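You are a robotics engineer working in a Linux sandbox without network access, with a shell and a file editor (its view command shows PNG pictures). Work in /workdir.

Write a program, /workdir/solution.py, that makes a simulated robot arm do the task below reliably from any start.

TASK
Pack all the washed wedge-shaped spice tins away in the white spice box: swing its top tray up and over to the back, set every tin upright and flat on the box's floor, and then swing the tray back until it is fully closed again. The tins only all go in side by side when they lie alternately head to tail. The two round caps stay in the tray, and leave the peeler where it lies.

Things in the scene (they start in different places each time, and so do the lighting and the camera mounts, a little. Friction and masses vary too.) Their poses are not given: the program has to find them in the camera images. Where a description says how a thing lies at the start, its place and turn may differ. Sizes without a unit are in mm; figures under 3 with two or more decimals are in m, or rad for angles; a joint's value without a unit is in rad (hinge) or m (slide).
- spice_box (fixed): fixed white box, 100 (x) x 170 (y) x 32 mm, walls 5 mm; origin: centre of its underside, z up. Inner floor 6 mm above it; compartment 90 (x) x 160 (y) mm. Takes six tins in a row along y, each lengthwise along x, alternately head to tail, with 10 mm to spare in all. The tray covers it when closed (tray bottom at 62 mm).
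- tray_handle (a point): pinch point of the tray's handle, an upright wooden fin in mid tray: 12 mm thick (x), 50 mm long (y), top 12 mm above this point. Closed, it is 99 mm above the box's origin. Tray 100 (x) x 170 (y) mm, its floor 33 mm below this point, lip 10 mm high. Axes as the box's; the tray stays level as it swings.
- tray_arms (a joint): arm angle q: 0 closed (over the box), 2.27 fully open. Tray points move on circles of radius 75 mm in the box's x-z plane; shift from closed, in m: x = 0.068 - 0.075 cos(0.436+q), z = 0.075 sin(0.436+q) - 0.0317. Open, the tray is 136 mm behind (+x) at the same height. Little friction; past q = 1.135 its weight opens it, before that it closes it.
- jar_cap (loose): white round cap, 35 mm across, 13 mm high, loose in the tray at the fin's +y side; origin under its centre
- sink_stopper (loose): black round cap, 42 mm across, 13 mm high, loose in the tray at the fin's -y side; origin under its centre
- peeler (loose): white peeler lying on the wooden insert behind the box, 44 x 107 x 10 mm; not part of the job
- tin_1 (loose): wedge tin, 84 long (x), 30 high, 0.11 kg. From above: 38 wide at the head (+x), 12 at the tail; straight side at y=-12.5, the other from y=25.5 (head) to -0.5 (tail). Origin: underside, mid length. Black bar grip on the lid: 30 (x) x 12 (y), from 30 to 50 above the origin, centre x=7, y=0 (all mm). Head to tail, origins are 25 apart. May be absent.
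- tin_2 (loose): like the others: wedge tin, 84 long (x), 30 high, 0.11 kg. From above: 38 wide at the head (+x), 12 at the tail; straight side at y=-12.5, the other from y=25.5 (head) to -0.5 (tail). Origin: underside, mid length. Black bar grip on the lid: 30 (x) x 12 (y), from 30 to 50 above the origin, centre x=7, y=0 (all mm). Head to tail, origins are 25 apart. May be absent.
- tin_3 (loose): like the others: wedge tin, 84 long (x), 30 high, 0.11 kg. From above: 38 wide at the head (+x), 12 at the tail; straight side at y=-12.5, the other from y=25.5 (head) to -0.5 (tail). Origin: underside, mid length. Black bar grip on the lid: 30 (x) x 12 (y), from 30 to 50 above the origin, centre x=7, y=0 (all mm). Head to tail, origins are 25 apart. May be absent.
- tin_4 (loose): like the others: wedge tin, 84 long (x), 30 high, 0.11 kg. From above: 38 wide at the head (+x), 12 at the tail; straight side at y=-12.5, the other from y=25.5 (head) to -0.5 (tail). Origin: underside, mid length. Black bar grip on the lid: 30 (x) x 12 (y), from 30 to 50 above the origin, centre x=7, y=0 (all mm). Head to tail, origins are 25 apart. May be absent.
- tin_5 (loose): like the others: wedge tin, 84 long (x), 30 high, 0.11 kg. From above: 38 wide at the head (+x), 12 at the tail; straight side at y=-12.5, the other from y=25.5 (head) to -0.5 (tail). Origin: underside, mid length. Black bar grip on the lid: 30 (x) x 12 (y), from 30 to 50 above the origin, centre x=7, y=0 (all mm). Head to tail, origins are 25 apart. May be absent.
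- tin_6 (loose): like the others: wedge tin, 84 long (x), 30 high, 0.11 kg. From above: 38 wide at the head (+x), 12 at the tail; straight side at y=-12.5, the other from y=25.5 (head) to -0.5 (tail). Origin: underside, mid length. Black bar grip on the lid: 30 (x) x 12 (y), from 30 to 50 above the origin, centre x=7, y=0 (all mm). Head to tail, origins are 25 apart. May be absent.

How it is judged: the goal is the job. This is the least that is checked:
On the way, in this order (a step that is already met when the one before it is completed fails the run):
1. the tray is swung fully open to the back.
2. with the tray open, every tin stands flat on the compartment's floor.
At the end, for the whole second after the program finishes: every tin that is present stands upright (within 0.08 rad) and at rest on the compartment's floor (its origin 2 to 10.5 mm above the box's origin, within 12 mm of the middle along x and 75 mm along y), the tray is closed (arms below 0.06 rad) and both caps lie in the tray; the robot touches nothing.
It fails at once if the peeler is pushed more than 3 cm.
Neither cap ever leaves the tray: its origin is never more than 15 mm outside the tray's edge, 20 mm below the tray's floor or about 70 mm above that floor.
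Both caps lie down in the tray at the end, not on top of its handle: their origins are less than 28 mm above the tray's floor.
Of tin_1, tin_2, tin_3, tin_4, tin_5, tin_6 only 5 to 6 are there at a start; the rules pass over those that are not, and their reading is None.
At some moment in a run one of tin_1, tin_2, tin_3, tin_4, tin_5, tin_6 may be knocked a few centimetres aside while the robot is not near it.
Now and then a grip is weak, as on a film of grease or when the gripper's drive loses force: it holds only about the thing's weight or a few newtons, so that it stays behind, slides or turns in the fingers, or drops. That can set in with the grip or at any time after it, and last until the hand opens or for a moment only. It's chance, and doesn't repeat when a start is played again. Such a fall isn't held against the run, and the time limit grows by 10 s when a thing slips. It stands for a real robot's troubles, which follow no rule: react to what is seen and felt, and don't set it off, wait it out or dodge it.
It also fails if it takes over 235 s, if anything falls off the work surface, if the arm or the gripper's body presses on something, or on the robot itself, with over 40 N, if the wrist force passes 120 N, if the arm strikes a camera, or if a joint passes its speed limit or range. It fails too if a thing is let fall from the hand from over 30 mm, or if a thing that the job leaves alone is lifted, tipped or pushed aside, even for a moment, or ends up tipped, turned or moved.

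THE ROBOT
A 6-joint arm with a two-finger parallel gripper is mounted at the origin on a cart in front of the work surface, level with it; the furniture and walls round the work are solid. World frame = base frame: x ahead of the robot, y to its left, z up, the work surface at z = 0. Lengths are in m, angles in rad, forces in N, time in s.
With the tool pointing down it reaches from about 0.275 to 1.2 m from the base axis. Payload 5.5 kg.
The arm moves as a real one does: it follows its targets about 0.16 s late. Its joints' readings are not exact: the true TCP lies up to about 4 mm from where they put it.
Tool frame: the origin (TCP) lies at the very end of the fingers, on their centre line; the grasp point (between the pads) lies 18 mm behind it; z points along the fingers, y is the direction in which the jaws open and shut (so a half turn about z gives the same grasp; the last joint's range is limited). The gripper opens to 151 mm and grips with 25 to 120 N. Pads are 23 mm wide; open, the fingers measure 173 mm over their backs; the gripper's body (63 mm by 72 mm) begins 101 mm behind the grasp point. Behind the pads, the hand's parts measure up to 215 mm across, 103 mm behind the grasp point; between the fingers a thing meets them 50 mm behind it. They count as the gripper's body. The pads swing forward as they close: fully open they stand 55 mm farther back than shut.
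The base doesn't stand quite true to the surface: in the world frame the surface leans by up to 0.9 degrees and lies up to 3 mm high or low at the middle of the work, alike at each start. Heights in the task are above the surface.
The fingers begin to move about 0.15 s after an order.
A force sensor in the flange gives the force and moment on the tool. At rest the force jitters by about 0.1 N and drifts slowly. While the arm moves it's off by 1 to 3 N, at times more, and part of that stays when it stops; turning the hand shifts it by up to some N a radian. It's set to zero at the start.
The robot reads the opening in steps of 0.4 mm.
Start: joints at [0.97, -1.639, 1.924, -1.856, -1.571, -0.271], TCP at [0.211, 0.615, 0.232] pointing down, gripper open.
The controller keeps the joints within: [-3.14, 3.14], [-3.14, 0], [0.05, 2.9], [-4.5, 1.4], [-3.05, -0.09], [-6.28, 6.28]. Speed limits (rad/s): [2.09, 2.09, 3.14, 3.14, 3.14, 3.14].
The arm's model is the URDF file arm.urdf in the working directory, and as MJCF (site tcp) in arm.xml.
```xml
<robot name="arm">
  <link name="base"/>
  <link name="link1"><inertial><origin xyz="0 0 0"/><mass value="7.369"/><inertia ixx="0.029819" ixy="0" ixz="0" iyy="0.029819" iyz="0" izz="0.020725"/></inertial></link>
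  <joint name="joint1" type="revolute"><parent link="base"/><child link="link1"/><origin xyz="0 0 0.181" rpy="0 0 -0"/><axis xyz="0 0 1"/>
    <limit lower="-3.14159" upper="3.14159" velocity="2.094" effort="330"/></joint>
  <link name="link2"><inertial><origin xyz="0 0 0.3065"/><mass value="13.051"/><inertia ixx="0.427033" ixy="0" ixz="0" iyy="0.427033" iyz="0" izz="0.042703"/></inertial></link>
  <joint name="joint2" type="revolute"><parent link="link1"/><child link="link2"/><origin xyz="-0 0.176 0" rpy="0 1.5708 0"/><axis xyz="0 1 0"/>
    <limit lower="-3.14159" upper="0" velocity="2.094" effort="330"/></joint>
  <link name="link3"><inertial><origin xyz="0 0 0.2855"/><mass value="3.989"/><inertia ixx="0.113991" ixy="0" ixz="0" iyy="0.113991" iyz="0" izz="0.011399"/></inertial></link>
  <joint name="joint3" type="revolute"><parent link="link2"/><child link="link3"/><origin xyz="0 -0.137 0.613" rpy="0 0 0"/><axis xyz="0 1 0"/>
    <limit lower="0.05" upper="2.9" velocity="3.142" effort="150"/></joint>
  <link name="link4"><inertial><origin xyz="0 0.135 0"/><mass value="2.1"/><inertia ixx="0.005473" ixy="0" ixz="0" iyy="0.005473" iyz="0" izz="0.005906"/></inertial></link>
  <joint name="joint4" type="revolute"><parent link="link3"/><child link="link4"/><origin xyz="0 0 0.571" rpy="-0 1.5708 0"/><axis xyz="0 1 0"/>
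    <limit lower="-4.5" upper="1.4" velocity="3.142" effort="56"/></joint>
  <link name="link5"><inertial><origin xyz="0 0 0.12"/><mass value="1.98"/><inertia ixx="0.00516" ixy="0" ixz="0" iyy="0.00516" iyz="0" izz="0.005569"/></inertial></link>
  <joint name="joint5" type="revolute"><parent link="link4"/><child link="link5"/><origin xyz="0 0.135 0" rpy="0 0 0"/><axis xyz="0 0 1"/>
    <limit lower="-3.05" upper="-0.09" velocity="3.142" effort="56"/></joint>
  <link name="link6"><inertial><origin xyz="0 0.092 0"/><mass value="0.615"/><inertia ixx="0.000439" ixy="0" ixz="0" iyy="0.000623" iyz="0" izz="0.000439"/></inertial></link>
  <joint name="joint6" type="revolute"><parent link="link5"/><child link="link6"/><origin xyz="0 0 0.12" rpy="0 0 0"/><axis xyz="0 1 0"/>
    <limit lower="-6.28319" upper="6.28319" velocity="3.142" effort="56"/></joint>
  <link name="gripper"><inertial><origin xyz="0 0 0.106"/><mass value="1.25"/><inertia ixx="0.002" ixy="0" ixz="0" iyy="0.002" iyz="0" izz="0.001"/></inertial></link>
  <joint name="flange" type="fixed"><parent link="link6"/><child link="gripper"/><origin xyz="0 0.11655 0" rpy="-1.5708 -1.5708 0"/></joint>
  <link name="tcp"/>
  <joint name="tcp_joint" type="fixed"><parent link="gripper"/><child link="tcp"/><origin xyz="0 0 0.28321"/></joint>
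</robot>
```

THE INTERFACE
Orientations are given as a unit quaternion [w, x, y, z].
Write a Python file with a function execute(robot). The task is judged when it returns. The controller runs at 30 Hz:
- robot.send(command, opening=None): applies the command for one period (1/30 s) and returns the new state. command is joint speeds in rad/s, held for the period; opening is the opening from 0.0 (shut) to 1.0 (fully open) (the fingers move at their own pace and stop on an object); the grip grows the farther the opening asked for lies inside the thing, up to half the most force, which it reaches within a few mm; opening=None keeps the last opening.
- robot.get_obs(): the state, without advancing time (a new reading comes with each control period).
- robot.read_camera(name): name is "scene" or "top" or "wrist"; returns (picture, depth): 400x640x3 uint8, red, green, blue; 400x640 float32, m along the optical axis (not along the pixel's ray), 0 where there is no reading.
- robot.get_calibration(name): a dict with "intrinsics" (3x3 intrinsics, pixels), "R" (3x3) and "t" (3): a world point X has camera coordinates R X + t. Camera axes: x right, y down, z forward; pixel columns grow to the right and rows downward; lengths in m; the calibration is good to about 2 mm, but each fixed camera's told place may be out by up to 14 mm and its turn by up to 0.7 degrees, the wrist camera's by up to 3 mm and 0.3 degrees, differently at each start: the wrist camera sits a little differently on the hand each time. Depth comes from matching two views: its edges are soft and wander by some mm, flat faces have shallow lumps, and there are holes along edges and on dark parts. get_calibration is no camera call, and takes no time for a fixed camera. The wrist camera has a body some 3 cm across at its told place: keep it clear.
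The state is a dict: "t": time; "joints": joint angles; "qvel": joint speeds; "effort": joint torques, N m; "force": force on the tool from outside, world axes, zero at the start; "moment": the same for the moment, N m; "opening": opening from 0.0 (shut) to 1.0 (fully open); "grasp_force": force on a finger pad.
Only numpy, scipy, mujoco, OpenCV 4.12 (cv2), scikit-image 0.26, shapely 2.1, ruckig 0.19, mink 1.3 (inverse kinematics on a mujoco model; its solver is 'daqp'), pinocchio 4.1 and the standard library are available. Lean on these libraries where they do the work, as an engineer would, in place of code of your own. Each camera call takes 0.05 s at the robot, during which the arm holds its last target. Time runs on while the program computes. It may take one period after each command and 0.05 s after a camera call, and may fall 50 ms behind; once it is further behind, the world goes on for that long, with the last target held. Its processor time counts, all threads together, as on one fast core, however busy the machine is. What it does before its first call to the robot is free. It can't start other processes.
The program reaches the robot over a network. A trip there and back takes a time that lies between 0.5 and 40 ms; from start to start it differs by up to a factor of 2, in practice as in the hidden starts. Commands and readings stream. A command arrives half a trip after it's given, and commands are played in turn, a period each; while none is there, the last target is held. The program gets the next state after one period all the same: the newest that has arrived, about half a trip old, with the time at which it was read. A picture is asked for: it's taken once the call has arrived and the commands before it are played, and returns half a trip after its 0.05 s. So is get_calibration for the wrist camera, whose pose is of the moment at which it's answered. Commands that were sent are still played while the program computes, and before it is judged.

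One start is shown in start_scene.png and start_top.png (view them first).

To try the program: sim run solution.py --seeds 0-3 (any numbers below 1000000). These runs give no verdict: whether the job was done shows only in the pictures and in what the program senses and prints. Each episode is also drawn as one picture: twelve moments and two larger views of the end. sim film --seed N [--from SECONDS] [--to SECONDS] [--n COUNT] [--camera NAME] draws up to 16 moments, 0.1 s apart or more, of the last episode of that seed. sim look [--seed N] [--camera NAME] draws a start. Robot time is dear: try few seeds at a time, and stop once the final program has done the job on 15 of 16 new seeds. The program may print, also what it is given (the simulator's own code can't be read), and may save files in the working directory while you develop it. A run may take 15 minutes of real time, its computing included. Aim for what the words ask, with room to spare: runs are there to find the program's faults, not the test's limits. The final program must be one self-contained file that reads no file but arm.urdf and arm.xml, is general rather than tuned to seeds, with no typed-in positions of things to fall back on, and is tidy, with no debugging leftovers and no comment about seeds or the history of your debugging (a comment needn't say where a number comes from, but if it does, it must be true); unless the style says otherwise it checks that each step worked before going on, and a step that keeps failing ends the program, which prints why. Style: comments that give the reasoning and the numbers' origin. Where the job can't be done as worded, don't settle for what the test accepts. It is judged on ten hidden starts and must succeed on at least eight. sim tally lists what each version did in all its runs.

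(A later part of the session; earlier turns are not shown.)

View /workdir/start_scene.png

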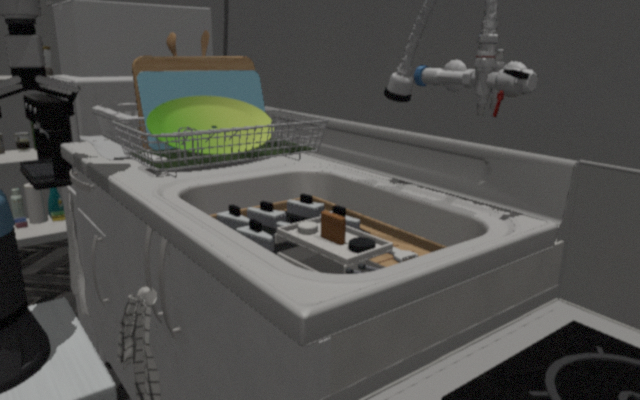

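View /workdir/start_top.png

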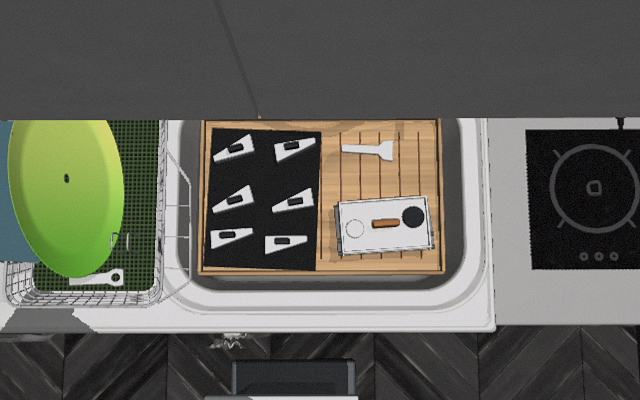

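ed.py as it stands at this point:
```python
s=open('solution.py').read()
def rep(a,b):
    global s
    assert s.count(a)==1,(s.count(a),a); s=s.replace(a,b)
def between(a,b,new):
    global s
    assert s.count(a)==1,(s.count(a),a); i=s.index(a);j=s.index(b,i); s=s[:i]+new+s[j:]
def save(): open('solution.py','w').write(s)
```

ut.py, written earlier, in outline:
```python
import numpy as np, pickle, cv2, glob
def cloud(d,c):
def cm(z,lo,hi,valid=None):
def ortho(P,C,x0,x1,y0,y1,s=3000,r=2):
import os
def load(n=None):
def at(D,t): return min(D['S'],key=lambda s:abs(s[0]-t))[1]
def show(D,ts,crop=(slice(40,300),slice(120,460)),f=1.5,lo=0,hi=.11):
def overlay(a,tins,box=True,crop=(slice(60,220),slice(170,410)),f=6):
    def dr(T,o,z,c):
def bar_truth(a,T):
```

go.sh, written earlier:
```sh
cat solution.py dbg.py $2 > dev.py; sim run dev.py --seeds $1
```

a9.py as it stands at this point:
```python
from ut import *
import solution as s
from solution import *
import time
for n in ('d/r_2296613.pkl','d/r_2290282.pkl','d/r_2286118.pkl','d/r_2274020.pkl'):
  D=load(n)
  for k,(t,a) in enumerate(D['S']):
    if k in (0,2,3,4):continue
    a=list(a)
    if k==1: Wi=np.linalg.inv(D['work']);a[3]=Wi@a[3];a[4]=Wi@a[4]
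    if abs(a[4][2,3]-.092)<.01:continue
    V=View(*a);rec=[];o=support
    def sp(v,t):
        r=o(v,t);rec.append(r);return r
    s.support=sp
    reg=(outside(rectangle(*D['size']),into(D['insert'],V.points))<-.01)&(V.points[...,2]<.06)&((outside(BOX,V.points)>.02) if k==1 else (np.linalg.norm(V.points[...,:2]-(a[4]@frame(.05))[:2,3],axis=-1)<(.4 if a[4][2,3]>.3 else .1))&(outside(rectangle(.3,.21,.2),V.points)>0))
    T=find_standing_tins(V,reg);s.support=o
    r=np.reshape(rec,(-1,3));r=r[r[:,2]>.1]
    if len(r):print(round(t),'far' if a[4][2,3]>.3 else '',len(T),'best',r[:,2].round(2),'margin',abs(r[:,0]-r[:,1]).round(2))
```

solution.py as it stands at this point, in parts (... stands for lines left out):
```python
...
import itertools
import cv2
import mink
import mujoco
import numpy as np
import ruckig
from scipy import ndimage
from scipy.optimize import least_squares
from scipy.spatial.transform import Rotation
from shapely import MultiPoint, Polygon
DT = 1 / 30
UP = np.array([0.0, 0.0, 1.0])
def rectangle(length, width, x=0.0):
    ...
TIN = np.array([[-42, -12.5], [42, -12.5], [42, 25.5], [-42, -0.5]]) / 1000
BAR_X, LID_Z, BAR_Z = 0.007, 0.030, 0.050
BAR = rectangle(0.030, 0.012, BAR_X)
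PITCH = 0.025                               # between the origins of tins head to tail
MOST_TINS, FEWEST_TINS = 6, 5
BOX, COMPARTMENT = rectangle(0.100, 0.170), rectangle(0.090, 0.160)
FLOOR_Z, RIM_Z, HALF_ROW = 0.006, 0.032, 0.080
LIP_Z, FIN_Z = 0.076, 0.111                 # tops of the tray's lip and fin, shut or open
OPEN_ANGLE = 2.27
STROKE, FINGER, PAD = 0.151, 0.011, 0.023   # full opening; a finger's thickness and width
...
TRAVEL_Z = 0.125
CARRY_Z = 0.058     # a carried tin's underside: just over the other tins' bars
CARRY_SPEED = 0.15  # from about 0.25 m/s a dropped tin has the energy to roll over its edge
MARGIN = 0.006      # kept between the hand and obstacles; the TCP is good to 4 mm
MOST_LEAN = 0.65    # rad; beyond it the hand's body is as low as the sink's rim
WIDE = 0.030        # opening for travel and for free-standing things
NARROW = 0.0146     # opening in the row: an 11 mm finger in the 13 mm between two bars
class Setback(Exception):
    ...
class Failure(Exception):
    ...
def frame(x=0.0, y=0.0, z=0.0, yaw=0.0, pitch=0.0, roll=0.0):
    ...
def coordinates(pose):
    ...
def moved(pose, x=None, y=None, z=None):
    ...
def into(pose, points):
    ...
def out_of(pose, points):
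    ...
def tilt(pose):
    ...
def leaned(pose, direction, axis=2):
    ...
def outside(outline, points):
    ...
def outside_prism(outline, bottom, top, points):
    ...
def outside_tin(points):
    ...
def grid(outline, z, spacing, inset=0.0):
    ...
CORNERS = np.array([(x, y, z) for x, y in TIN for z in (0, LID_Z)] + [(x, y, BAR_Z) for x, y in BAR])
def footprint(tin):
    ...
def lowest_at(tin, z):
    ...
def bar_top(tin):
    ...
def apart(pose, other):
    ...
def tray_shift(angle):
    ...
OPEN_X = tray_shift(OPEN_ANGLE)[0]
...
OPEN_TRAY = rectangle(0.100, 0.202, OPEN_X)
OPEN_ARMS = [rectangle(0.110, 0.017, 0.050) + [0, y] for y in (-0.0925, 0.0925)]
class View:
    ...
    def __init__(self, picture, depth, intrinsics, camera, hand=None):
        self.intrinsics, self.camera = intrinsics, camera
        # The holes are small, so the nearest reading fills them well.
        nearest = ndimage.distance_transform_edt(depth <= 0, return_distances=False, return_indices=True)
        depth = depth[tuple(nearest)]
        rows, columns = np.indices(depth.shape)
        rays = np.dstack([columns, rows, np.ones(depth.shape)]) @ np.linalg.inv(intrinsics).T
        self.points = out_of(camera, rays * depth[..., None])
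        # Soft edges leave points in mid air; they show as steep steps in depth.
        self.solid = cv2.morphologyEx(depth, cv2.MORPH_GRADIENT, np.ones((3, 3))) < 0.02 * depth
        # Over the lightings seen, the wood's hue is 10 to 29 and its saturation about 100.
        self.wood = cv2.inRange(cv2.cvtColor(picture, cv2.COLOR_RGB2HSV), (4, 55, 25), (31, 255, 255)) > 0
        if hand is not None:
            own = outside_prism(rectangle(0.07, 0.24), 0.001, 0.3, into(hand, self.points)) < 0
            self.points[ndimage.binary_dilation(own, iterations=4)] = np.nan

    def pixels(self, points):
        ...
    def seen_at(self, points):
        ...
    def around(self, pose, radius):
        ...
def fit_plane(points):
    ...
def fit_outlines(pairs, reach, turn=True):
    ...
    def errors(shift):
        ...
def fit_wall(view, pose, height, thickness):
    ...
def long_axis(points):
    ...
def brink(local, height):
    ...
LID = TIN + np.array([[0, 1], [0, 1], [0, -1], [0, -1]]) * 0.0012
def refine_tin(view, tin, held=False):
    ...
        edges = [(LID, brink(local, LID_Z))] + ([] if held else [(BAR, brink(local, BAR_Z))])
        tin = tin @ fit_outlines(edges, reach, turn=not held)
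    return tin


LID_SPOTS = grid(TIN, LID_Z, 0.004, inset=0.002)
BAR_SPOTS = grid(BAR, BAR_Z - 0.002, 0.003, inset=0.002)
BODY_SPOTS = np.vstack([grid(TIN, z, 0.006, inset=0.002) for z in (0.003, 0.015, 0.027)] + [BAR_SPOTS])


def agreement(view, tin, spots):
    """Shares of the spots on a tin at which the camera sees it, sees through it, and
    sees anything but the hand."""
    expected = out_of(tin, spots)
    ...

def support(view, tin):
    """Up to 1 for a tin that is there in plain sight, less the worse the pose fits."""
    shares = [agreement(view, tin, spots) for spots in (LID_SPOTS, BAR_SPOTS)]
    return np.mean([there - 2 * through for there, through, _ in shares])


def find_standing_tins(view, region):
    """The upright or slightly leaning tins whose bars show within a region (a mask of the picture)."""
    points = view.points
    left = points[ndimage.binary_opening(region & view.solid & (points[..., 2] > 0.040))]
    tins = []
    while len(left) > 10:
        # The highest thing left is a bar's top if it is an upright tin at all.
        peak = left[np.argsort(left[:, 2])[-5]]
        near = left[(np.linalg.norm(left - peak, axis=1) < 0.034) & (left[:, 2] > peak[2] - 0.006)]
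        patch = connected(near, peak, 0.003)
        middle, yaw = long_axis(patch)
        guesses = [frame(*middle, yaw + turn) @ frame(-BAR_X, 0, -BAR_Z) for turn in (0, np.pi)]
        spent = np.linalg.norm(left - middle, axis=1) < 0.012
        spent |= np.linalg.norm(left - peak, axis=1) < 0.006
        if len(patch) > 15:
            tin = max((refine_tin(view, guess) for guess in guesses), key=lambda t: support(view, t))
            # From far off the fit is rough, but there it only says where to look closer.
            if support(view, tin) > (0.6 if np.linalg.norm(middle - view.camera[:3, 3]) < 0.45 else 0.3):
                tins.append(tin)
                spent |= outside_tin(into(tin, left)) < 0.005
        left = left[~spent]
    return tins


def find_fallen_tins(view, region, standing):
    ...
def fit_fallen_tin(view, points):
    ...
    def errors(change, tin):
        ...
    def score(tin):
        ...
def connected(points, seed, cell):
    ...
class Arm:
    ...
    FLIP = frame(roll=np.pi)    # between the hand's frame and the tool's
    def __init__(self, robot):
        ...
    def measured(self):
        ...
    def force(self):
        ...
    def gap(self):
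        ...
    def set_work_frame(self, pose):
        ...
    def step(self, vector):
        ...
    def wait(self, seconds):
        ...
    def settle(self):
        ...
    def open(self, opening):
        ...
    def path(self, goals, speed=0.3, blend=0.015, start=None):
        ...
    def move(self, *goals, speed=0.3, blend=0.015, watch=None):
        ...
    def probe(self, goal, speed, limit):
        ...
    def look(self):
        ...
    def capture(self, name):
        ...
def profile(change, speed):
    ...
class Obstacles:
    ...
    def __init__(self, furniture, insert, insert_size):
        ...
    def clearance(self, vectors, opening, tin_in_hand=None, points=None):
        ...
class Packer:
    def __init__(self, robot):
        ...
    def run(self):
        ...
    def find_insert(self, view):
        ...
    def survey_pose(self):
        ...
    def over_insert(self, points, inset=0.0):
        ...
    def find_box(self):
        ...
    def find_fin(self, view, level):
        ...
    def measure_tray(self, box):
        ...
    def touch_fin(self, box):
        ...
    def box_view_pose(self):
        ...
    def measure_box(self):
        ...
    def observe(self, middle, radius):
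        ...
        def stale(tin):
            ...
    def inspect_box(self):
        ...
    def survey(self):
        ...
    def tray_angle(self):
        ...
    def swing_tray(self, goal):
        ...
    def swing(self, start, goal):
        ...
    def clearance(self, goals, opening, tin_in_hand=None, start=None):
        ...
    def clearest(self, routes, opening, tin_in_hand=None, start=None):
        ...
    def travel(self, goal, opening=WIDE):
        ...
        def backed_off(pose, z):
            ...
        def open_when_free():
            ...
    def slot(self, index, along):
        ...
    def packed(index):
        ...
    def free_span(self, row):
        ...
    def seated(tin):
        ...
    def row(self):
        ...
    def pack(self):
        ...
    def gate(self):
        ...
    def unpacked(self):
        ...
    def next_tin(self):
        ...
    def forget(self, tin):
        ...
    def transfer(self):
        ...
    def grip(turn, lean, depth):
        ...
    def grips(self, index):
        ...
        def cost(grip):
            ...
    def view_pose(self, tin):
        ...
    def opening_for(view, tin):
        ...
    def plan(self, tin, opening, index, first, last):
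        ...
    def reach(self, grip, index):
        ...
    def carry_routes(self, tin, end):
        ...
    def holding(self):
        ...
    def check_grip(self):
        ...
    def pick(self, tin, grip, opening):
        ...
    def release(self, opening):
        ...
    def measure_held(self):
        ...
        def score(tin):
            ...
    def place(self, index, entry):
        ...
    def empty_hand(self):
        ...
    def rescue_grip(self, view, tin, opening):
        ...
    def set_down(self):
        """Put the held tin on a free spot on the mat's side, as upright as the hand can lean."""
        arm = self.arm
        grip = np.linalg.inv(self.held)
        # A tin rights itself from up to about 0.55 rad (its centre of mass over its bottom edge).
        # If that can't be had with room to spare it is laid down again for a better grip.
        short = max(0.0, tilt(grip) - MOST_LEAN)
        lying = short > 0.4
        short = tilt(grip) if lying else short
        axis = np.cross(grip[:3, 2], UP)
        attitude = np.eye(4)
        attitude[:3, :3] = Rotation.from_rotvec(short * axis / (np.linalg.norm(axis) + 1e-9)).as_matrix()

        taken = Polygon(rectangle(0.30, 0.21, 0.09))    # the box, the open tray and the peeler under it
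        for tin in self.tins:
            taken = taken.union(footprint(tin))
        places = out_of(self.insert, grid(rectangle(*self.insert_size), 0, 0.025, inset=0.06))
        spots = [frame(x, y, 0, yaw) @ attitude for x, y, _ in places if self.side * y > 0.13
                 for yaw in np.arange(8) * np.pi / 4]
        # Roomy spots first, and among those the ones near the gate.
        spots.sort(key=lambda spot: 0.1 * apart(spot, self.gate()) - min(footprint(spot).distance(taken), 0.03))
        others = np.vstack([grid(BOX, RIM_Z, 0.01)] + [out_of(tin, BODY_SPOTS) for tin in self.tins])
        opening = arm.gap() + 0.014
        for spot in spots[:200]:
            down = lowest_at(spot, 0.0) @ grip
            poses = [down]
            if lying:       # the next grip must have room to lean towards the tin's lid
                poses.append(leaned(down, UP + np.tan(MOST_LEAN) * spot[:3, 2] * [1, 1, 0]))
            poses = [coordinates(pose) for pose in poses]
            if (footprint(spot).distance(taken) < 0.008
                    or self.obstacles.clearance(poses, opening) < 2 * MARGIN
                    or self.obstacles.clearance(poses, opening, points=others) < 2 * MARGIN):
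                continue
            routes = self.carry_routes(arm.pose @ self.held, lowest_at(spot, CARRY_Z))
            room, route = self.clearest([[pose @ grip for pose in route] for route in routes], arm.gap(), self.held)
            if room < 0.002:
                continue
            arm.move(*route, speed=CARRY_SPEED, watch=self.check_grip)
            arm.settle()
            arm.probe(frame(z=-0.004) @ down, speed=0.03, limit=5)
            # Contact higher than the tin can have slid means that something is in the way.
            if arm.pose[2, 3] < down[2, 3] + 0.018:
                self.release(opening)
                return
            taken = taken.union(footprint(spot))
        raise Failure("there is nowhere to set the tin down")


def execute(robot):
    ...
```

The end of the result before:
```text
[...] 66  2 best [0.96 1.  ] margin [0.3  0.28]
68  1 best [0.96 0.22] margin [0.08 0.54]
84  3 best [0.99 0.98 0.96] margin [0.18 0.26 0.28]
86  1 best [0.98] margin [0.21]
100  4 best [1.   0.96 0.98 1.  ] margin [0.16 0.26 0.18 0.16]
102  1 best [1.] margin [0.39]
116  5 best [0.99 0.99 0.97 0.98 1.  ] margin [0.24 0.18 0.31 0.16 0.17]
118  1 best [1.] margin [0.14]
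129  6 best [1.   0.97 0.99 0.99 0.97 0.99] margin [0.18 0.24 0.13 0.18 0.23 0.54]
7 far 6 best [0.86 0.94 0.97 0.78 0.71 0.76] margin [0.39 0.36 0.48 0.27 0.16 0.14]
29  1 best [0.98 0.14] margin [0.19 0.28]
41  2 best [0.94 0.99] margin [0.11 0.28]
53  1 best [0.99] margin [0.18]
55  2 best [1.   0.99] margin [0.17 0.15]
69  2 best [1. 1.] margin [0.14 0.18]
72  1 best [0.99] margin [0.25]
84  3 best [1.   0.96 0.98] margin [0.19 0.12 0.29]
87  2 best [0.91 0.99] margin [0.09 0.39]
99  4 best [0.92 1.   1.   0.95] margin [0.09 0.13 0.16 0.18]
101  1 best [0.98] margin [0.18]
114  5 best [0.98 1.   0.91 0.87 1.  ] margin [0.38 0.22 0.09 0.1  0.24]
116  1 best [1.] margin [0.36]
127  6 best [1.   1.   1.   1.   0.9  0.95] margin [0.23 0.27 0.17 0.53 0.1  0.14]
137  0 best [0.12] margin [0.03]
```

```bash
cd /workdir; python3 - <<'E'
from ed import *
rep('''    return np.mean([there - 2 * through for there, through, _ in shares])
''','''    # The bar is off centre, so with head and tail mixed up the lid runs on 14 mm past one end.
    past_ends = into(tin, view.seen_at(out_of(tin, PAST_END_SPOTS)))
    runs_on = np.mean(abs(past_ends[:, 2] - LID_Z) < 0.0015)
    return np.mean([there - 2 * through for there, through, _ in shares]) - 0.6 * runs_on
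''')
rep('''BODY_SPOTS =''','''PAST_END_SPOTS = np.vstack([grid(rectangle(0.005, 0.016, x), LID_Z, 0.002) for x in (-0.048, 0.048)])
BODY_SPOTS =''')
save()
E
OMP_NUM_THREADS=1 python3 a9.py | awk '{print}' | cut -c1-140; python3 syn.py
```

```text
7 far 5 best [0.84 0.82 0.93 0.86 0.6 ] margin [0.43 0.43 0.28 0.52 0.17]
29  2 best [1.   0.97] margin [0.46 0.13]
36  2 best [0.98 0.97 0.11] margin [0.21 0.15 1.18]
49  1 best [1.] margin [0.42]
51  1 best [0.97] margin [0.15]
68  2 best [0.99 0.99] margin [0.38 0.47]
70  3 best [1.   0.97 0.99] margin [0.42 0.25 0.42]
77  2 best [0.99 0.93 0.32] margin [0.47 0.39 0.16]
77  2 best [0.97 0.93 0.36] margin [0.39 0.33 0.33]
104  1 best [0.97] margin [0.27]
116  3 best [1.  1.  0.9] margin [0.4  0.25 0.34]
119  1 best [1.] margin [0.2]
126  4 best [0.99 0.98 0.99 0.99] margin [0.39 0.24 0.39 0.39]
130 far 5 best [0.82 0.9  0.92 0.87 0.87] margin [0.5  0.39 0.78 0.53 0.47]
134  4 best [0.99 0.92 1.   1.  ] margin [0.42 0.37 0.37 0.26]
134  4 best [0.99 0.99 1.   1.  ] margin [0.43 0.43 0.25 0.41]
146  4 best [0.88 1.   0.98 1.  ] margin [0.29 0.39 0.51 0.44]
148  1 best [0.99] margin [0.21]
161  5 best [1.   1.   0.96 0.99 0.98] margin [0.4  0.39 0.42 0.4  0.35]
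165 far 5 best [0.97 0.85 0.84 0.93 0.85] margin [0.61 0.37 0.23 0.32 0.34]
168  5 best [0.98 0.86 1.   0.99 0.97] margin [0.33 0.23 0.45 0.35 0.35]
7 far 5 best [0.96 0.83 0.8  0.82 0.76] margin [0.37 0.28 0.49 0.37 0.25]
29  1 best [0.99] margin [0.33]
35  0 best [0.41] margin [0.44]
62  1 best [0.97] margin [0.26]
71  1 best [0.99] margin [0.19]
80  1 best [0.97] margin [0.34]
92  1 best [0.99] margin [0.4]
111  2 best [1.   0.63] margin [0.24 1.05]
126  2 best [0.99 0.97] margin [0.42 0.38]
128  1 best [0.98 0.54] margin [0.35 0.36]
141  3 best [0.9  0.97 0.98] margin [0.31 0.34 0.43]
143  2 best [1.   0.95] margin [0.26 0.39]
156  4 best [0.99 0.99 0.97 0.96] margin [0.37 0.39 0.36 0.4 ]
160 far 5 best [0.81 0.94 0.96 0.9  0.91] margin [0.3  0.36 0.36 0.44 0.36]
164  4 best [0.92 0.98 1.   0.98] margin [0.29 0.39 0.37 0.37]
166  1 best [0.97] margin [0.28]
179  5 best [0.99 0.99 0.98 0.97 1.  ] margin [0.3  0.39 0.42 0.4  0.39]
182 far 5 best [0.89 0.95 0.9  0.84 0.83] margin [0.25 0.49 0.22 0.36 0.27]
186  5 best [1.   1.   1.   0.9  0.99] margin [0.3  0.41 0.39 0.35 0.45]
7 far 6 best [0.95 0.8  0.98 0.89 0.88 0.85] margin [0.66 0.45 0.53 0.28 0.25 0.58]
29  2 best [0.99 1.  ] margin [0.37 0.32]
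43  1 best [0.99] margin [0.46]
45  2 best [0.98 0.9 ] margin [0.26 0.42]
58  2 best [0.91 1.  ] margin [0.4  0.42]
60  3 best [0.98 0.95 0.94] margin [0.34 0.52 0.15]
66  2 best [0.96 1.  ] margin [0.56 0.53]
68  1 best [0.96 0.22] margin [0.27 0.54]
84  3 best [0.99 0.98 0.96] margin [0.48 0.26 0.58]
86  1 best [0.98] margin [0.3]
100  4 best [1.   0.96 0.98 1.  ] margin [0.4  0.54 0.42 0.44]
102  1 best [1.] margin [0.39]
116  5 best [0.99 0.99 0.97 0.98 1.  ] margin [0.49 0.19 0.62 0.42 0.41]
118  1 best [1.] margin [0.16]
129  6 best [1.   0.97 0.99 0.99 0.97 0.99] margin [0.45 0.5  0.4  0.35 0.52 0.7 ]
7 far 6 best [0.86 0.94 0.97 0.78 0.71 0.76] margin [0.48 0.36 0.48 0.46 0.28 0.26]
29  1 best [0.98 0.14] margin [0.19 0.28]
41  2 best [0.94 0.99] margin [0.28 0.31]
53  1 best [0.99] margin [0.36]
55  2 best [1.   0.99] margin [0.32 0.21]
69  2 best [1. 1.] margin [0.37 0.4 ]
72  1 best [0.99] margin [0.25]
84  3 best [1.   0.96 0.98] margin [0.42 0.35 0.29]
87  2 best [0.91 0.99] margin [0.13 0.69]
99  4 best [0.92 1.   1.   0.95] margin [0.39 0.36 0.42 0.44]
101  1 best [0.98] margin [0.33]
114  5 best [0.98 1.   0.91 0.87 1.  ] margin [0.38 0.46 0.36 0.39 0.53]
116  1 best [1.] margin [0.52]
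127  6 best [1.   1.   1.   1.   0.9  0.95] margin [0.52 0.43 0.4  0.71 0.33 0.42]
[0.04 0.   1.57] 0 1 [(np.float64(1.7), np.float64(0.9))] 1.08
[-0.09 -0.3  -1.57] 0 1 [(np.float64(1.8), np.float64(0.8))] 0.76
[ 0.02 -0.57 -0.02] 1 0 [(np.float64(0.2), np.float64(0.0))] 0.12
[-0.13 -0.07 -0.1 ] 1 0 [(np.float64(0.7), np.float64(0.1))] 0.12
[-3.07  0.    1.57] 0 1 [(np.float64(2.1), np.float64(1.0))] 1.06
[-2.98 -0.3  -1.57] 0 1 [(np.float64(0.9), np.float64(0.2))] 0.88
[-3.32  0.06 -0.09] 1 0 [(np.float64(0.7), np.float64(0.3))] 0.12
[-2.98 -0.28  0.06] 1 0 [(np.float64(0.4), np.float64(0.3))] 0.13
[0.11 0.   1.57] 0 1 [(np.float64(0.9), np.float64(0.5))] 1.02
[ 0.02 -0.3  -1.57] 0 1 [(np.float64(0.9), np.float64(3.4))] 0.76
[ 0.15  0.54 -0.04] 1 0 [(np.float64(0.7), np.float64(0.1))] 0.27
[-0.06 -0.16  0.86] 1 0 [(np.float64(48.1), np.float64(179.7))] 1.06
[-3.22  0.    1.57] 0 1 [(np.float64(0.8), np.float64(0.4))] 0.72
[-3.13 -0.3  -1.57] 0 1 [(np.float64(1.8), np.float64(0.2))] 0.77
[-3.09  0.57 -0.04] 1 0 [(np.float64(0.7), np.float64(0.3))] 0.45
[-3.01 -0.26 -0.88] 0 1 [(np.float64(0.1), np.float64(0.1))] 1.71
```

```bash
cd /workdir; python3 - <<'E'
from ed import *
rep('''            if support(view, tin) > (0.6 if np.linalg.norm(middle - view.camera[:3, 3]) < 0.45 else 0.3):
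''','''            enough = 0.75 if np.linalg.norm(middle - view.camera[:3, 3]) < 0.45 else 0.3
            if support(view, tin) > enough and tilt(tin) < 0.7:
''')
save()
E
python3 syn.py | cut -c1-90 | sed -n '9,16p'; bash go.sh 50000 drop.py > o2.txt; grep -v swing o2.txt | cut -c1-200
```

```text
[0.11 0.   1.57] 0 1 [(np.float64(0.9), np.float64(0.5))] 0.96
[ 0.02 -0.3  -1.57] 0 1 [(np.float64(0.9), np.float64(3.4))] 0.62
[ 0.15  0.54 -0.04] 1 0 [(np.float64(0.7), np.float64(0.1))] 0.19
[-0.06 -0.16  0.86] 0 1 [(np.float64(0.6), np.float64(0.3))] 1.52
[-3.22  0.    1.57] 0 1 [(np.float64(0.8), np.float64(0.4))] 0.69
[-3.13 -0.3  -1.57] 0 1 [(np.float64(1.8), np.float64(0.2))] 0.62
[-3.09  0.57 -0.04] 1 0 [(np.float64(0.7), np.float64(0.3))] 0.39
[-3.01 -0.26 -0.88] 0 1 [(np.float64(0.1), np.float64(0.1))] 1.51
seed 50000: ran (191.86 s, 6.83 s of it while the program computed)
  peaks (forces smoothed over 0.04 s; joint_speed as a share of its limit): {'wrist_N': 40.61, 'joint_speed': 0.82}
  printed:
    found the box and 6 tins
      16.1 find_box ('(495.8 -200.9 86.6 | 8.3 0.4 0.6)', array([ 0.2517, -0.9514, -2.0132]), '(81.3 105.4 0.0 | -8.3 0.0 0.0)', array([0.3269, 0.4914]), ['(-2.4 182.5 2.5 | -118.5 0.0 0.0)', '(12.9 2
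      24.9 tray_angle 2.27
      26.9 measure_box (494.8 -201.3 86.6 | 8.3 0.4 0.6)
      29.1 observe (82.4 171.8 -0.7 | -114.0 0.0 0.0)1.00 (0.7 186.6 -0.4 | -117.8 0.0 0.0)1.00
      29.1 plan grip (7.0 0.0 32.0 | -180.0 0.0 0.0) open 30.0 legs 3 entry -61.5 span -67.5 54.5
      35.8 measure_held (5.4 -0.3 -33.5 | -180.0 0.0 0.0) gap 7.6 F 61
      43.3 observe (-1.7 -66.9 5.6 | -0.4 0.0 0.0)0.99
      45.1 observe (83.2 170.9 -1.9 | -114.0 0.0 0.0)0.99
      45.1 plan grip (7.0 0.0 32.0 | 0.0 0.0 0.0) open 30.0 legs 3 entry -35.0 span -41.0 67.5
      51.2 measure_held (-5.6 -0.2 -32.5 | 0.0 0.0 0.0) gap 7.6 F 62
      58.7 observe (1.5 -42.1 5.6 | -180.0 0.0 0.0)1.00 (-1.8 -67.4 5.6 | 0.1 0.0 0.0)0.99
      60.8 observe (13.9 298.3 -1.1 | -93.6 0.0 0.0)0.96
      60.8 plan grip (7.0 0.0 32.0 | -180.0 0.0 0.0) open 30.0 legs 3 entry -11.0 span -17.0 54.5
      DROP (2, 0.075) 66.1
    66 s: the tin slipped out of the fingers
      67.5 observe (-1.8 -67.4 5.6 | 0.3 0.0 0.0)1.00 (1.3 -42.1 5.5 | -179.8 0.0 0.0)1.00 (2.5 35.3 17.5 | 0.9 0.0 89.0)0.54
      68.3 observe (1.3 -42.0 5.4 | -179.8 0.0 0.0)1.00 (-1.6 -67.6 5.5 | 0.3 0.0 0.0)0.96 (5.0 34.2 18.5 | -2.8 -0.3 91.3)0.61
      68.3 rescue_grip ('(7.0 -3.0 43.5 | -90.3 -85.9 0.0)', 0.044, 'hand', '(9.9 -9.5 14.6 | -92.7 5.4 0.0)')
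      78.1 set_down ('(9.6 228.4 11.7 | -0.3 -0.3 85.9)', 'hand', '(16.4 184.8 35.8 | -90.3 -0.0 0.0)')
      80.3 observe (11.3 228.2 11.9 | -0.5 0.0 91.5)0.65
      80.3 rescue_grip ('(7.0 -2.5 41.7 | -90.0 -57.3 -0.0)', 0.044, 'hand', '(18.0 186.6 8.3 | -90.5 34.2 -0.0)')
      90.0 set_down ('(-15.7 156.9 2.1 | 0.0 0.0 20.1)', 'hand', '(-8.7 154.8 59.5 | -90.0 -37.2 -0.0)')
      92.1 observe (-18.9 158.5 -1.0 | 2.5 0.0 0.0)1.00
      92.1 plan grip (7.0 0.0 32.0 | -180.0 0.0 0.0) open 30.0 legs 3 entry -10.5 span -16.5 54.5
      97.4 measure_held (5.7 -0.2 -32.7 | -180.0 0.0 0.0) gap 7.6 F 61
      104.8 observe (1.1 -42.2 5.5 | -179.5 0.0 0.0)1.00 (-1.8 -17.5 5.5 | -0.9 0.0 0.0)0.99 (-1.7 -67.9 5.6 | -0.2 0.0 0.0)0.99
      107.0 observe (107.7 282.8 -2.0 | -273.5 0.0 0.0)0.99
      107.0 plan grip (8.2 0.0 33.7 | 0.0 -8.6 0.0) open 30.0 legs 3 entry 15.0 span 9.0 67.5
      DROP (3, 0.045) 112.8
    113 s: the tin slipped out of the fingers
      114.5 observe (3.4 29.7 5.5 | -167.8 0.0 0.0)1.00 (0.9 -42.1 5.4 | -179.1 0.0 0.0)0.98 (-1.7 -17.7 5.5 | -0.5 0.0 0.0)0.99 (-1.5 -67.9 5.6 | -0.2 0.0 0.0)0.99
      115.3 observe (3.0 29.6 5.5 | -167.9 0.0 0.0)1.00 (-1.7 -68.0 5.5 | -0.4 0.0 0.0)1.00 (-2.2 -17.6 5.5 | -0.4 0.0 0.0)0.98 (0.8 -42.0 5.4 | -178.6 0.0 0.0)0.98
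      115.3 plan grip (7.0 0.0 32.0 | 0.0 0.0 0.0) open 30.0 legs 2 entry 14.5 span 8.5 67.5
      119.8 measure_held (-6.4 -0.1 -32.8 | 0.0 0.0 0.0) gap 7.6 F 62
      127.2 observe (1.1 -41.9 5.5 | -179.3 0.0 0.0)0.98 (1.0 7.5 5.4 | -180.0 0.0 0.0)1.00 (-2.4 -18.1 5.5 | 0.4 0.0 0.0)0.97 (-1.7 -68.1 5.6 | -0.3 0.0 0.0)0.92
      129.5 observe 
    129 s: a tin has moved
      133.5 observe (3.9 9.8 6.9 | -179.6 0.0 0.0)0.87 (-2.0 -16.7 6.9 | 1.0 0.0 0.0)0.89 (-2.3 -65.6 7.0 | -0.4 0.0 0.0)0.87 (3.8 -39.1 6.8 | -178.5 0.0 0.0)0.93 (226.3 179.3 0.2 | -274.1 0.0 0.0)0.8
      137.1 observe (1.0 7.5 5.4 | -179.9 0.0 0.0)1.00 (0.6 -42.0 5.4 | -179.0 0.0 0.0)0.99 (-1.7 -68.0 5.5 | -0.2 0.0 0.0)0.99 (-2.2 -18.1 5.4 | 0.3 0.0 0.0)0.97
      139.4 observe (226.7 177.4 -2.8 | -274.5 0.0 0.0)0.90
      139.4 plan grip (3.5 0.0 37.0 | 0.0 25.8 0.0) open 30.0 legs 3 entry 39.0 span 33.0 54.5
    149 s: the tin in the hand can't be made out
      153.9 set_down ('(-1.1 155.0 -0.2 | 0.0 0.0 0.0)', 'hand', '(12.9 155.0 58.5 | 0.0 25.8 0.0)')
      156.9 observe (-1.6 -67.8 5.5 | 0.1 0.0 0.0)0.97 (0.6 -42.0 5.5 | -179.3 0.0 0.0)0.99 (1.0 7.8 5.4 | -180.2 0.0 0.0)1.00 (-2.3 -18.2 5.5 | 0.3 0.0 0.0)0.97
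      158.5 observe (-2.3 154.9 -1.1 | 0.2 0.0 0.0)1.00
      158.5 plan grip (7.0 0.0 32.0 | -180.0 0.0 0.0) open 30.0 legs 3 entry 39.0 span 33.0 54.5
      163.4 measure_held (5.2 -0.5 -32.7 | -180.0 0.0 0.0) gap 7.6 F 61
      170.8 observe (0.6 6.9 5.6 | -180.0 0.0 0.0)1.00 (-2.5 -18.0 5.5 | 0.1 0.0 0.0)0.97 (-1.9 31.6 5.6 | -0.0 0.0 0.0)0.98 (0.8 -41.8 5.5 | -178.4 0.0 0.0)0.99 (-1.9 -68.1 5.7 | -0.4 0.0 0.0)0.99
      172.9 observe (208.7 259.7 -2.2 | -257.2 0.0 0.0)1.00
      172.9 plan grip (7.0 0.0 32.0 | 0.0 0.0 0.0) open 30.0 legs 3 entry 62.5 span 57.5 67.5
      DROP (5, 0.1) 178.6
    179 s: the tin slipped out of the fingers
      180.2 observe (-1.7 31.0 5.5 | -0.1 0.0 0.0)0.95 (-1.7 -68.1 5.5 | -0.3 0.0 0.0)0.99 (-2.3 -17.9 5.4 | -0.6 0.0 0.0)0.97 (1.5 65.5 5.4 | -179.6 0.0 0.0)1.00 (0.8 -42.2 5.5 | -179.3 0.0 0.0)0.99 
      190.4 tray_angle 0.0
    done: 6 tins packed and the tray shut at 190 s
    d/r_2304222.pkl
    weak [[66.2, 42.3], [66.4, 0.0], [66.7, 0.0], [112.9, 43.1], [113.1, 0.0], [113.7, 0.0], [178.8, 42.5], [178.9, 0.0], [179.2, 0.0]]
seed 50000 drawn, picture: /workdir/pics/film_17_50000.png
1 run
```

```bash
cd /workdir; cat > a9.py <<'E'
from ut import *
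from solution import *
D=load();L=D['L'];F=L[:,7:10];d=np.linalg.norm(F[8:]-F[:-8],axis=1);i=d.argmax();L[:,[1,2,3,10,12,13,14]]*=1000
print(L[i-6:i+20:2][:,[0,1,2,3,4,5,7,8,9,10,11,14]].round(2));print([round(s[0],1) for s in D['S']])
show(D,[129.5,139.4,148.7])
E
python3 a9.py
```

View /workdir/pics/a.png

```text
[[152.37   2.48 154.94  43.74   0.     0.45  -2.47   0.21   0.54   6.81  61.51  48.15]
 [152.43   2.48 154.94  41.76   0.     0.45  -2.69   0.76   0.86   6.81  61.51  46.17]
 [152.5    2.48 154.94  39.78   0.     0.45  -3.41   0.14   0.7    6.81  61.51  44.23]
 [152.57   2.48 154.94  37.8    0.     0.45  -2.78   0.62   0.48   6.81  61.51  42.23]
 [152.63   2.48 154.94  35.83   0.     0.45  -2.26   1.23   0.41   6.81  61.51  40.23]
 [152.7    2.48 154.94  33.93   0.     0.45  -2.31   0.58  -0.14   6.81  61.51  38.25]
 [152.77   2.48 154.94  33.04   0.     0.45  -1.71   7.15  32.44   6.81  66.24  36.35]
 [152.83   2.44 154.98  36.85   0.     0.45 -10.75   9.69  46.08   6.81  66.96  36.18]
 [152.9    2.44 154.98  36.85   0.     0.45  -5.58   3.17  14.21   6.81  63.14  36.52]
 [152.97   2.44 154.98  36.85   0.     0.45  -3.23   0.67   3.43   6.81  61.92  36.6 ]
 [153.03   2.44 154.98  36.85   0.     0.45  -2.4    0.4    0.91   6.81  61.68  36.69]
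 [153.1    2.44 154.98  36.85   0.     0.45  -2.14   0.55   0.68   6.81  61.63  36.73]
 [153.17   2.44 154.98  36.85   0.     0.45  -2.3    0.51   0.87  13.25   0.    36.75]]
[0.0, 7.2, 9.0, 11.8, 24.9, 26.9, 29.1, 35.8, 43.3, 45.1, 51.2, 58.7, 60.8, 67.5, 68.3, 80.3, 92.1, 97.4, 104.8, 107.0, 113.4, 114.5, 115.3, 119.8, 127.2, 129.5, 133.5, 137.1, 139.4, 148.9, 156.9, 158.5, 163.4, 170.8, 172.9, 180.2, 190.4]
```

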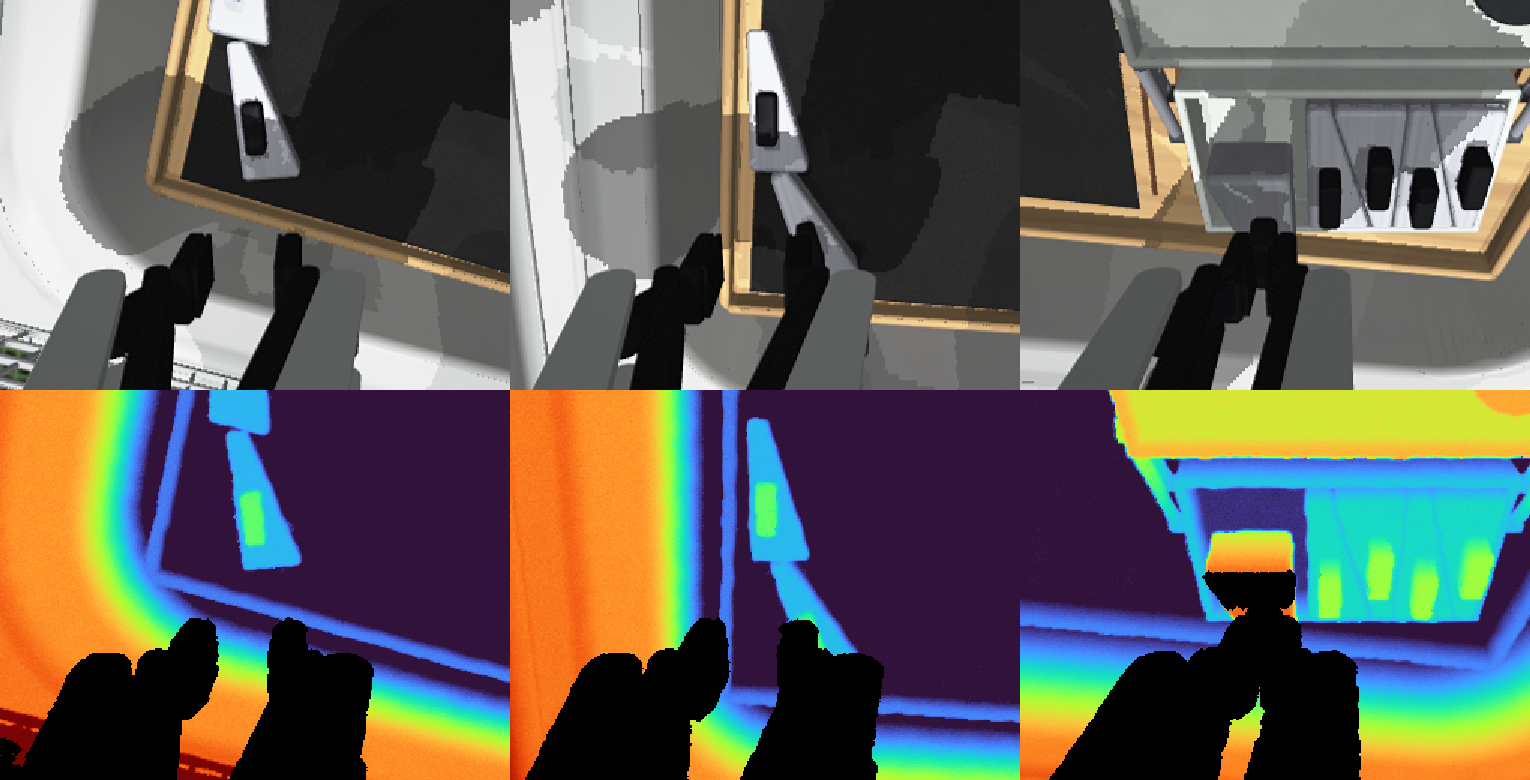

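```bash
cd /workdir; cat > a9.py <<'E'
from ut import *
import solution as s
from solution import *
D=load();a=at(D,129.5);V=View(*a);print(coordinates(a[4]),(a[4]@frame(.055))[:3,3])
o=s.support
def sp(v,t):
    r=o(v,t);print(coordinates(t)[:6].round(3),round(r,2),np.round(agreement(v,t,LID_SPOTS),2),np.round(agreement(v,t,BAR_SPOTS),2));return r
s.support=sp
reg=(outside(rectangle(*D['size']),into(D['insert'],V.points))<-.005)&(np.linalg.norm(V.points[...,:2]-(a[4]@frame(.055))[:2,3],axis=-1)<.09)&(V.points[...,2]<.12)
T=find_standing_tins(V,reg);print(len(T))
p=V.points[reg&V.solid&(V.points[...,2]>.04)];print(len(p),np.percentile(p[:,2],[0,10,50,90,100]),long_axis(p))
E
python3 a9.py; grep find_box o2.txt
```

```text
[ 0.1989  0.3112  0.125  -1.4266  0.     -0.    ] [0.2068 0.2568 0.125 ]
[ 0.21   0.259 -0.003 -4.485  0.     0.   ] 0.72 [0.99 0.01 1.  ] [1. 0. 1.]
[ 0.207  0.274 -0.003 -1.327  0.     0.   ] 0.66 [0.88 0.12 1.  ] [1. 0. 1.]
[ 0.21   0.259 -0.003 -4.485  0.     0.   ] 0.72 [0.99 0.01 1.  ] [1. 0. 1.]
[ 0.198  0.275 -0.002  0.193  0.052 -0.007] 0.12 [0.67 0.24 1.  ] [0.68 0.32 1.  ]
[ 0.23   0.297  0.033 -2.941  0.86  -0.279] -0.76 [0.35 0.58 1.  ] [0.43 0.57 1.  ]
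[ 0.198  0.275 -0.002  0.193  0.052 -0.007] 0.12 [0.67 0.24 1.  ] [0.68 0.32 1.  ]
[ 0.227  0.177 -0.003 -4.802  0.     0.   ] 0.71 [0.72 0.   0.72] [0.9 0.  0.9]
[ 0.228  0.191 -0.004 -1.601  0.     0.   ] 0.66 [0.61 0.02 0.65] [0.92 0.   0.92]
[ 0.227  0.177 -0.003 -4.802  0.     0.   ] 0.71 [0.72 0.   0.72] [0.9 0.  0.9]
[ 0.232  0.173 -0.004 -3.139  0.     0.   ] -0.07 [0.41 0.17 0.66] [0.35 0.28 0.62]
[0.2   0.177 0.042 0.057 1.235 0.169] -0.14 [0.29 0.17 0.5 ] [0.   0.04 0.04]
[ 0.232  0.173 -0.004 -3.139  0.     0.   ] -0.07 [0.41 0.17 0.66] [0.35 0.28 0.62]
[ 0.218  0.256 -0.004 -2.909  0.     0.   ] -0.21 [0.75 0.17 1.  ] [0.39 0.61 1.  ]
[ 0.204  0.253 -0.004  0.233  0.     0.   ] -0.34 [0.68 0.27 1.  ] [0.39 0.61 1.  ]
[ 0.218  0.256 -0.004 -2.909  0.     0.   ] -0.21 [0.75 0.17 1.  ] [0.39 0.61 1.  ]
0
850 [0.0423 0.0454 0.0466 0.0477 0.0493] (array([0.2195, 0.2185, 0.0465]), np.float64(1.7940407294586393))
      16.1 find_box ('(495.8 -200.9 86.6 | 8.3 0.4 0.6)', array([ 0.2517, -0.9514, -2.0132]), '(81.3 105.4 0.0 | -8.3 0.0 0.0)', array([0.3269, 0.4914]), ['(-2.4 182.5 2.5 | -118.5 0.0 0.0)', '(12.9 297.8 2.5 | -90.8 0.0 0.0)', '(81.6 173.0 2.3 | -114.3 0.0 0.0)', '(206.9 256.8 1.8 | -261.7 0.0 0.0)', '(106.1 284.0 2.3 | -272.6 0.0 0.0)', '(181.3 152.7 2.0 | -280.9 0.0 0.0)'], 4682)
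```

```bash
cd /workdir; python3 - <<'E'
from ed import *
between('''    # The bar is off centre''','''def find_standing_tins''','''    return np.mean([there - 2 * through for there, through, _ in shares])


def lid_match(view, tin):
    """Tells head from tail. The bar is off centre, so the wrong way round the lid falls
    14 mm short at one end and runs on past the other."""
    there, through, _ = agreement(view, tin, LID_SPOTS)
    past_ends = into(tin, view.seen_at(out_of(tin, PAST_END_SPOTS)))
    return there - 2 * through - 0.5 * np.mean(abs(past_ends[:, 2] - LID_Z) < 0.0015)


''')
rep("for guess in guesses), key=lambda t: support(view, t))","for guess in guesses), key=lambda pose: lid_match(view, pose))")
rep('''            own = outside_prism(rectangle(0.07, 0.24), 0.001, 0.3, into(hand, self.points)) < 0
''','''            local = into(hand, self.points)
            own = np.minimum(outside_prism(rectangle(0.032, 0.24), 0.001, 0.3, local),      # fingers
                             outside_prism(rectangle(0.070, 0.24), 0.040, 0.3, local)) < 0  # links
''')
rep('''            arm.probe(frame(z=-0.004) @ down, speed=0.03, limit=5)
''','''            if not arm.probe(frame(z=0.003) @ down, speed=0.03, limit=6):
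                arm.probe(frame(z=-0.005) @ down, speed=0.008, limit=3)
''')
save()
E
cat > a9.py <<'E'
from ut import *
import solution as s
from solution import *
for n in ('d/r_2304222.pkl','d/r_2296613.pkl','d/r_2286118.pkl'):
  D=load(n);M=[]
  for k,(t,a) in enumerate(D['S']):
    if k<6 or abs(a[4][2,3]-.092)<.01:continue
    V=View(*a);rec=[];o=lid_match
    def sp(v,t):
        r=o(v,t);rec.append((r,support(v,t)));return r
    s.lid_match=sp
    reg=(outside(rectangle(*D['size']),into(D['insert'],V.points))<-.005)&(V.points[...,2]<.06)&((np.linalg.norm(V.points[...,:2]-(a[4]@frame(.05))[:2,3],axis=-1)<(.4 if a[4][2,3]>.3 else .1))&(outside(rectangle(.3,.2,.235),V.points)>0))
    T=find_standing_tins(V,reg);s.lid_match=o
    r=np.reshape(rec,(-1,2,2));r=r[r[:,:,1].max(1)>.75];M+=[(round(float(m),2),round(t)) for m in abs(r[:,0,0]-r[:,1,0])]
    if abs(t-129.5)<.1:print([coordinates(t) for t in T])
  print(len(M),sorted(M)[:8])
D=load('d/r_2304222.pkl');a=at(D,148.9);V=View(*a);T=a[4]@np.linalg.inv(Packer.grip(0,.45,.008));R=refine_tin(V,T,True);print(coordinates(np.linalg.inv(T)@R),agreement(V,R,LID_SPOTS))
for t,g in ((163.4,Packer.grip(np.pi,0,.008)),(119.8,Packer.grip(0,0,.008))):
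  a=at(D,t);V=View(*a);T=a[4]@np.linalg.inv(g);R=refine_tin(V,T,True);print(coordinates(np.linalg.inv(T)@R),agreement(V,R,LID_SPOTS))
E
python3 a9.py; python3 syn.py | cut -c1-90 | awk '{print $4,$5,$6,$7,$8,$9}' | tr '\n' ' '
```

```text
[array([ 0.21  ,  0.2593, -0.003 , -4.4852,  0.    ,  0.    ]), array([ 0.2267,  0.1768, -0.0035, -4.8017,  0.    ,  0.    ])]
60 [(0.13, 107), (0.13, 129), (0.24, 45), (0.25, 129), (0.27, 171), (0.3, 92), (0.32, 133), (0.35, 29)]
57 [(0.23, 36), (0.24, 29), (0.25, 51), (0.26, 36), (0.3, 119), (0.34, 148), (0.35, 70), (0.37, 104)]
34 [(0.27, 45), (0.29, 118), (0.3, 60), (0.31, 68), (0.35, 84), (0.37, 102), (0.37, 116), (0.42, 29)]
[-0.0003 -0.     -0.0019 -0.     -0.     -0.0001] (np.float64(0.43790849673202614), np.float64(0.0), np.float64(0.43790849673202614))
[ 0.0018  0.0003 -0.0005  0.     -0.0002 -0.0002] (np.float64(0.2679738562091503), np.float64(0.006535947712418301), np.float64(0.27450980392156865))
[ 0.0006 -0.     -0.0007 -0.      0.0001  0.0002] (np.float64(0.3464052287581699), np.float64(0.0), np.float64(0.3464052287581699))
0 1 [(np.float64(1.7), np.float64(0.9))] 0.67  0 1 [(np.float64(1.8), np.float64(0.8))] 0.53  -0.02] 1 0 [(np.float64(0.2), np.float64(0.0))] 0.1 ] 1 0 [(np.float64(0.7), np.float64(0.1))] 0.08 0 1 [(np.float64(2.1), np.float64(1.0))] 0.73  0 1 [(np.float64(0.9), np.float64(0.2))] 0.59  1 0 [(np.float64(0.7), np.float64(0.3))] 0.08  1 0 [(np.float64(0.4), np.float64(0.3))] 0.08  0 1 [(np.float64(0.9), np.float64(0.5))] 0.69  -1.57] 0 1 [(np.float64(0.9), np.float64(3.4))] 0.54 -0.04] 1 0 [(np.float64(0.7), np.float64(0.1))] 0.17 0 1 [(np.float64(0.6), np.float64(0.3))] 1.21  0 1 [(np.float64(0.8), np.float64(0.4))] 0.61  0 1 [(np.float64(1.8), np.float64(0.2))] 0.56  1 0 [(np.float64(0.7), np.float64(0.3))] 0.36  0 1 [(np.float64(0.1), np.float64(0.1))] 1.2
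```

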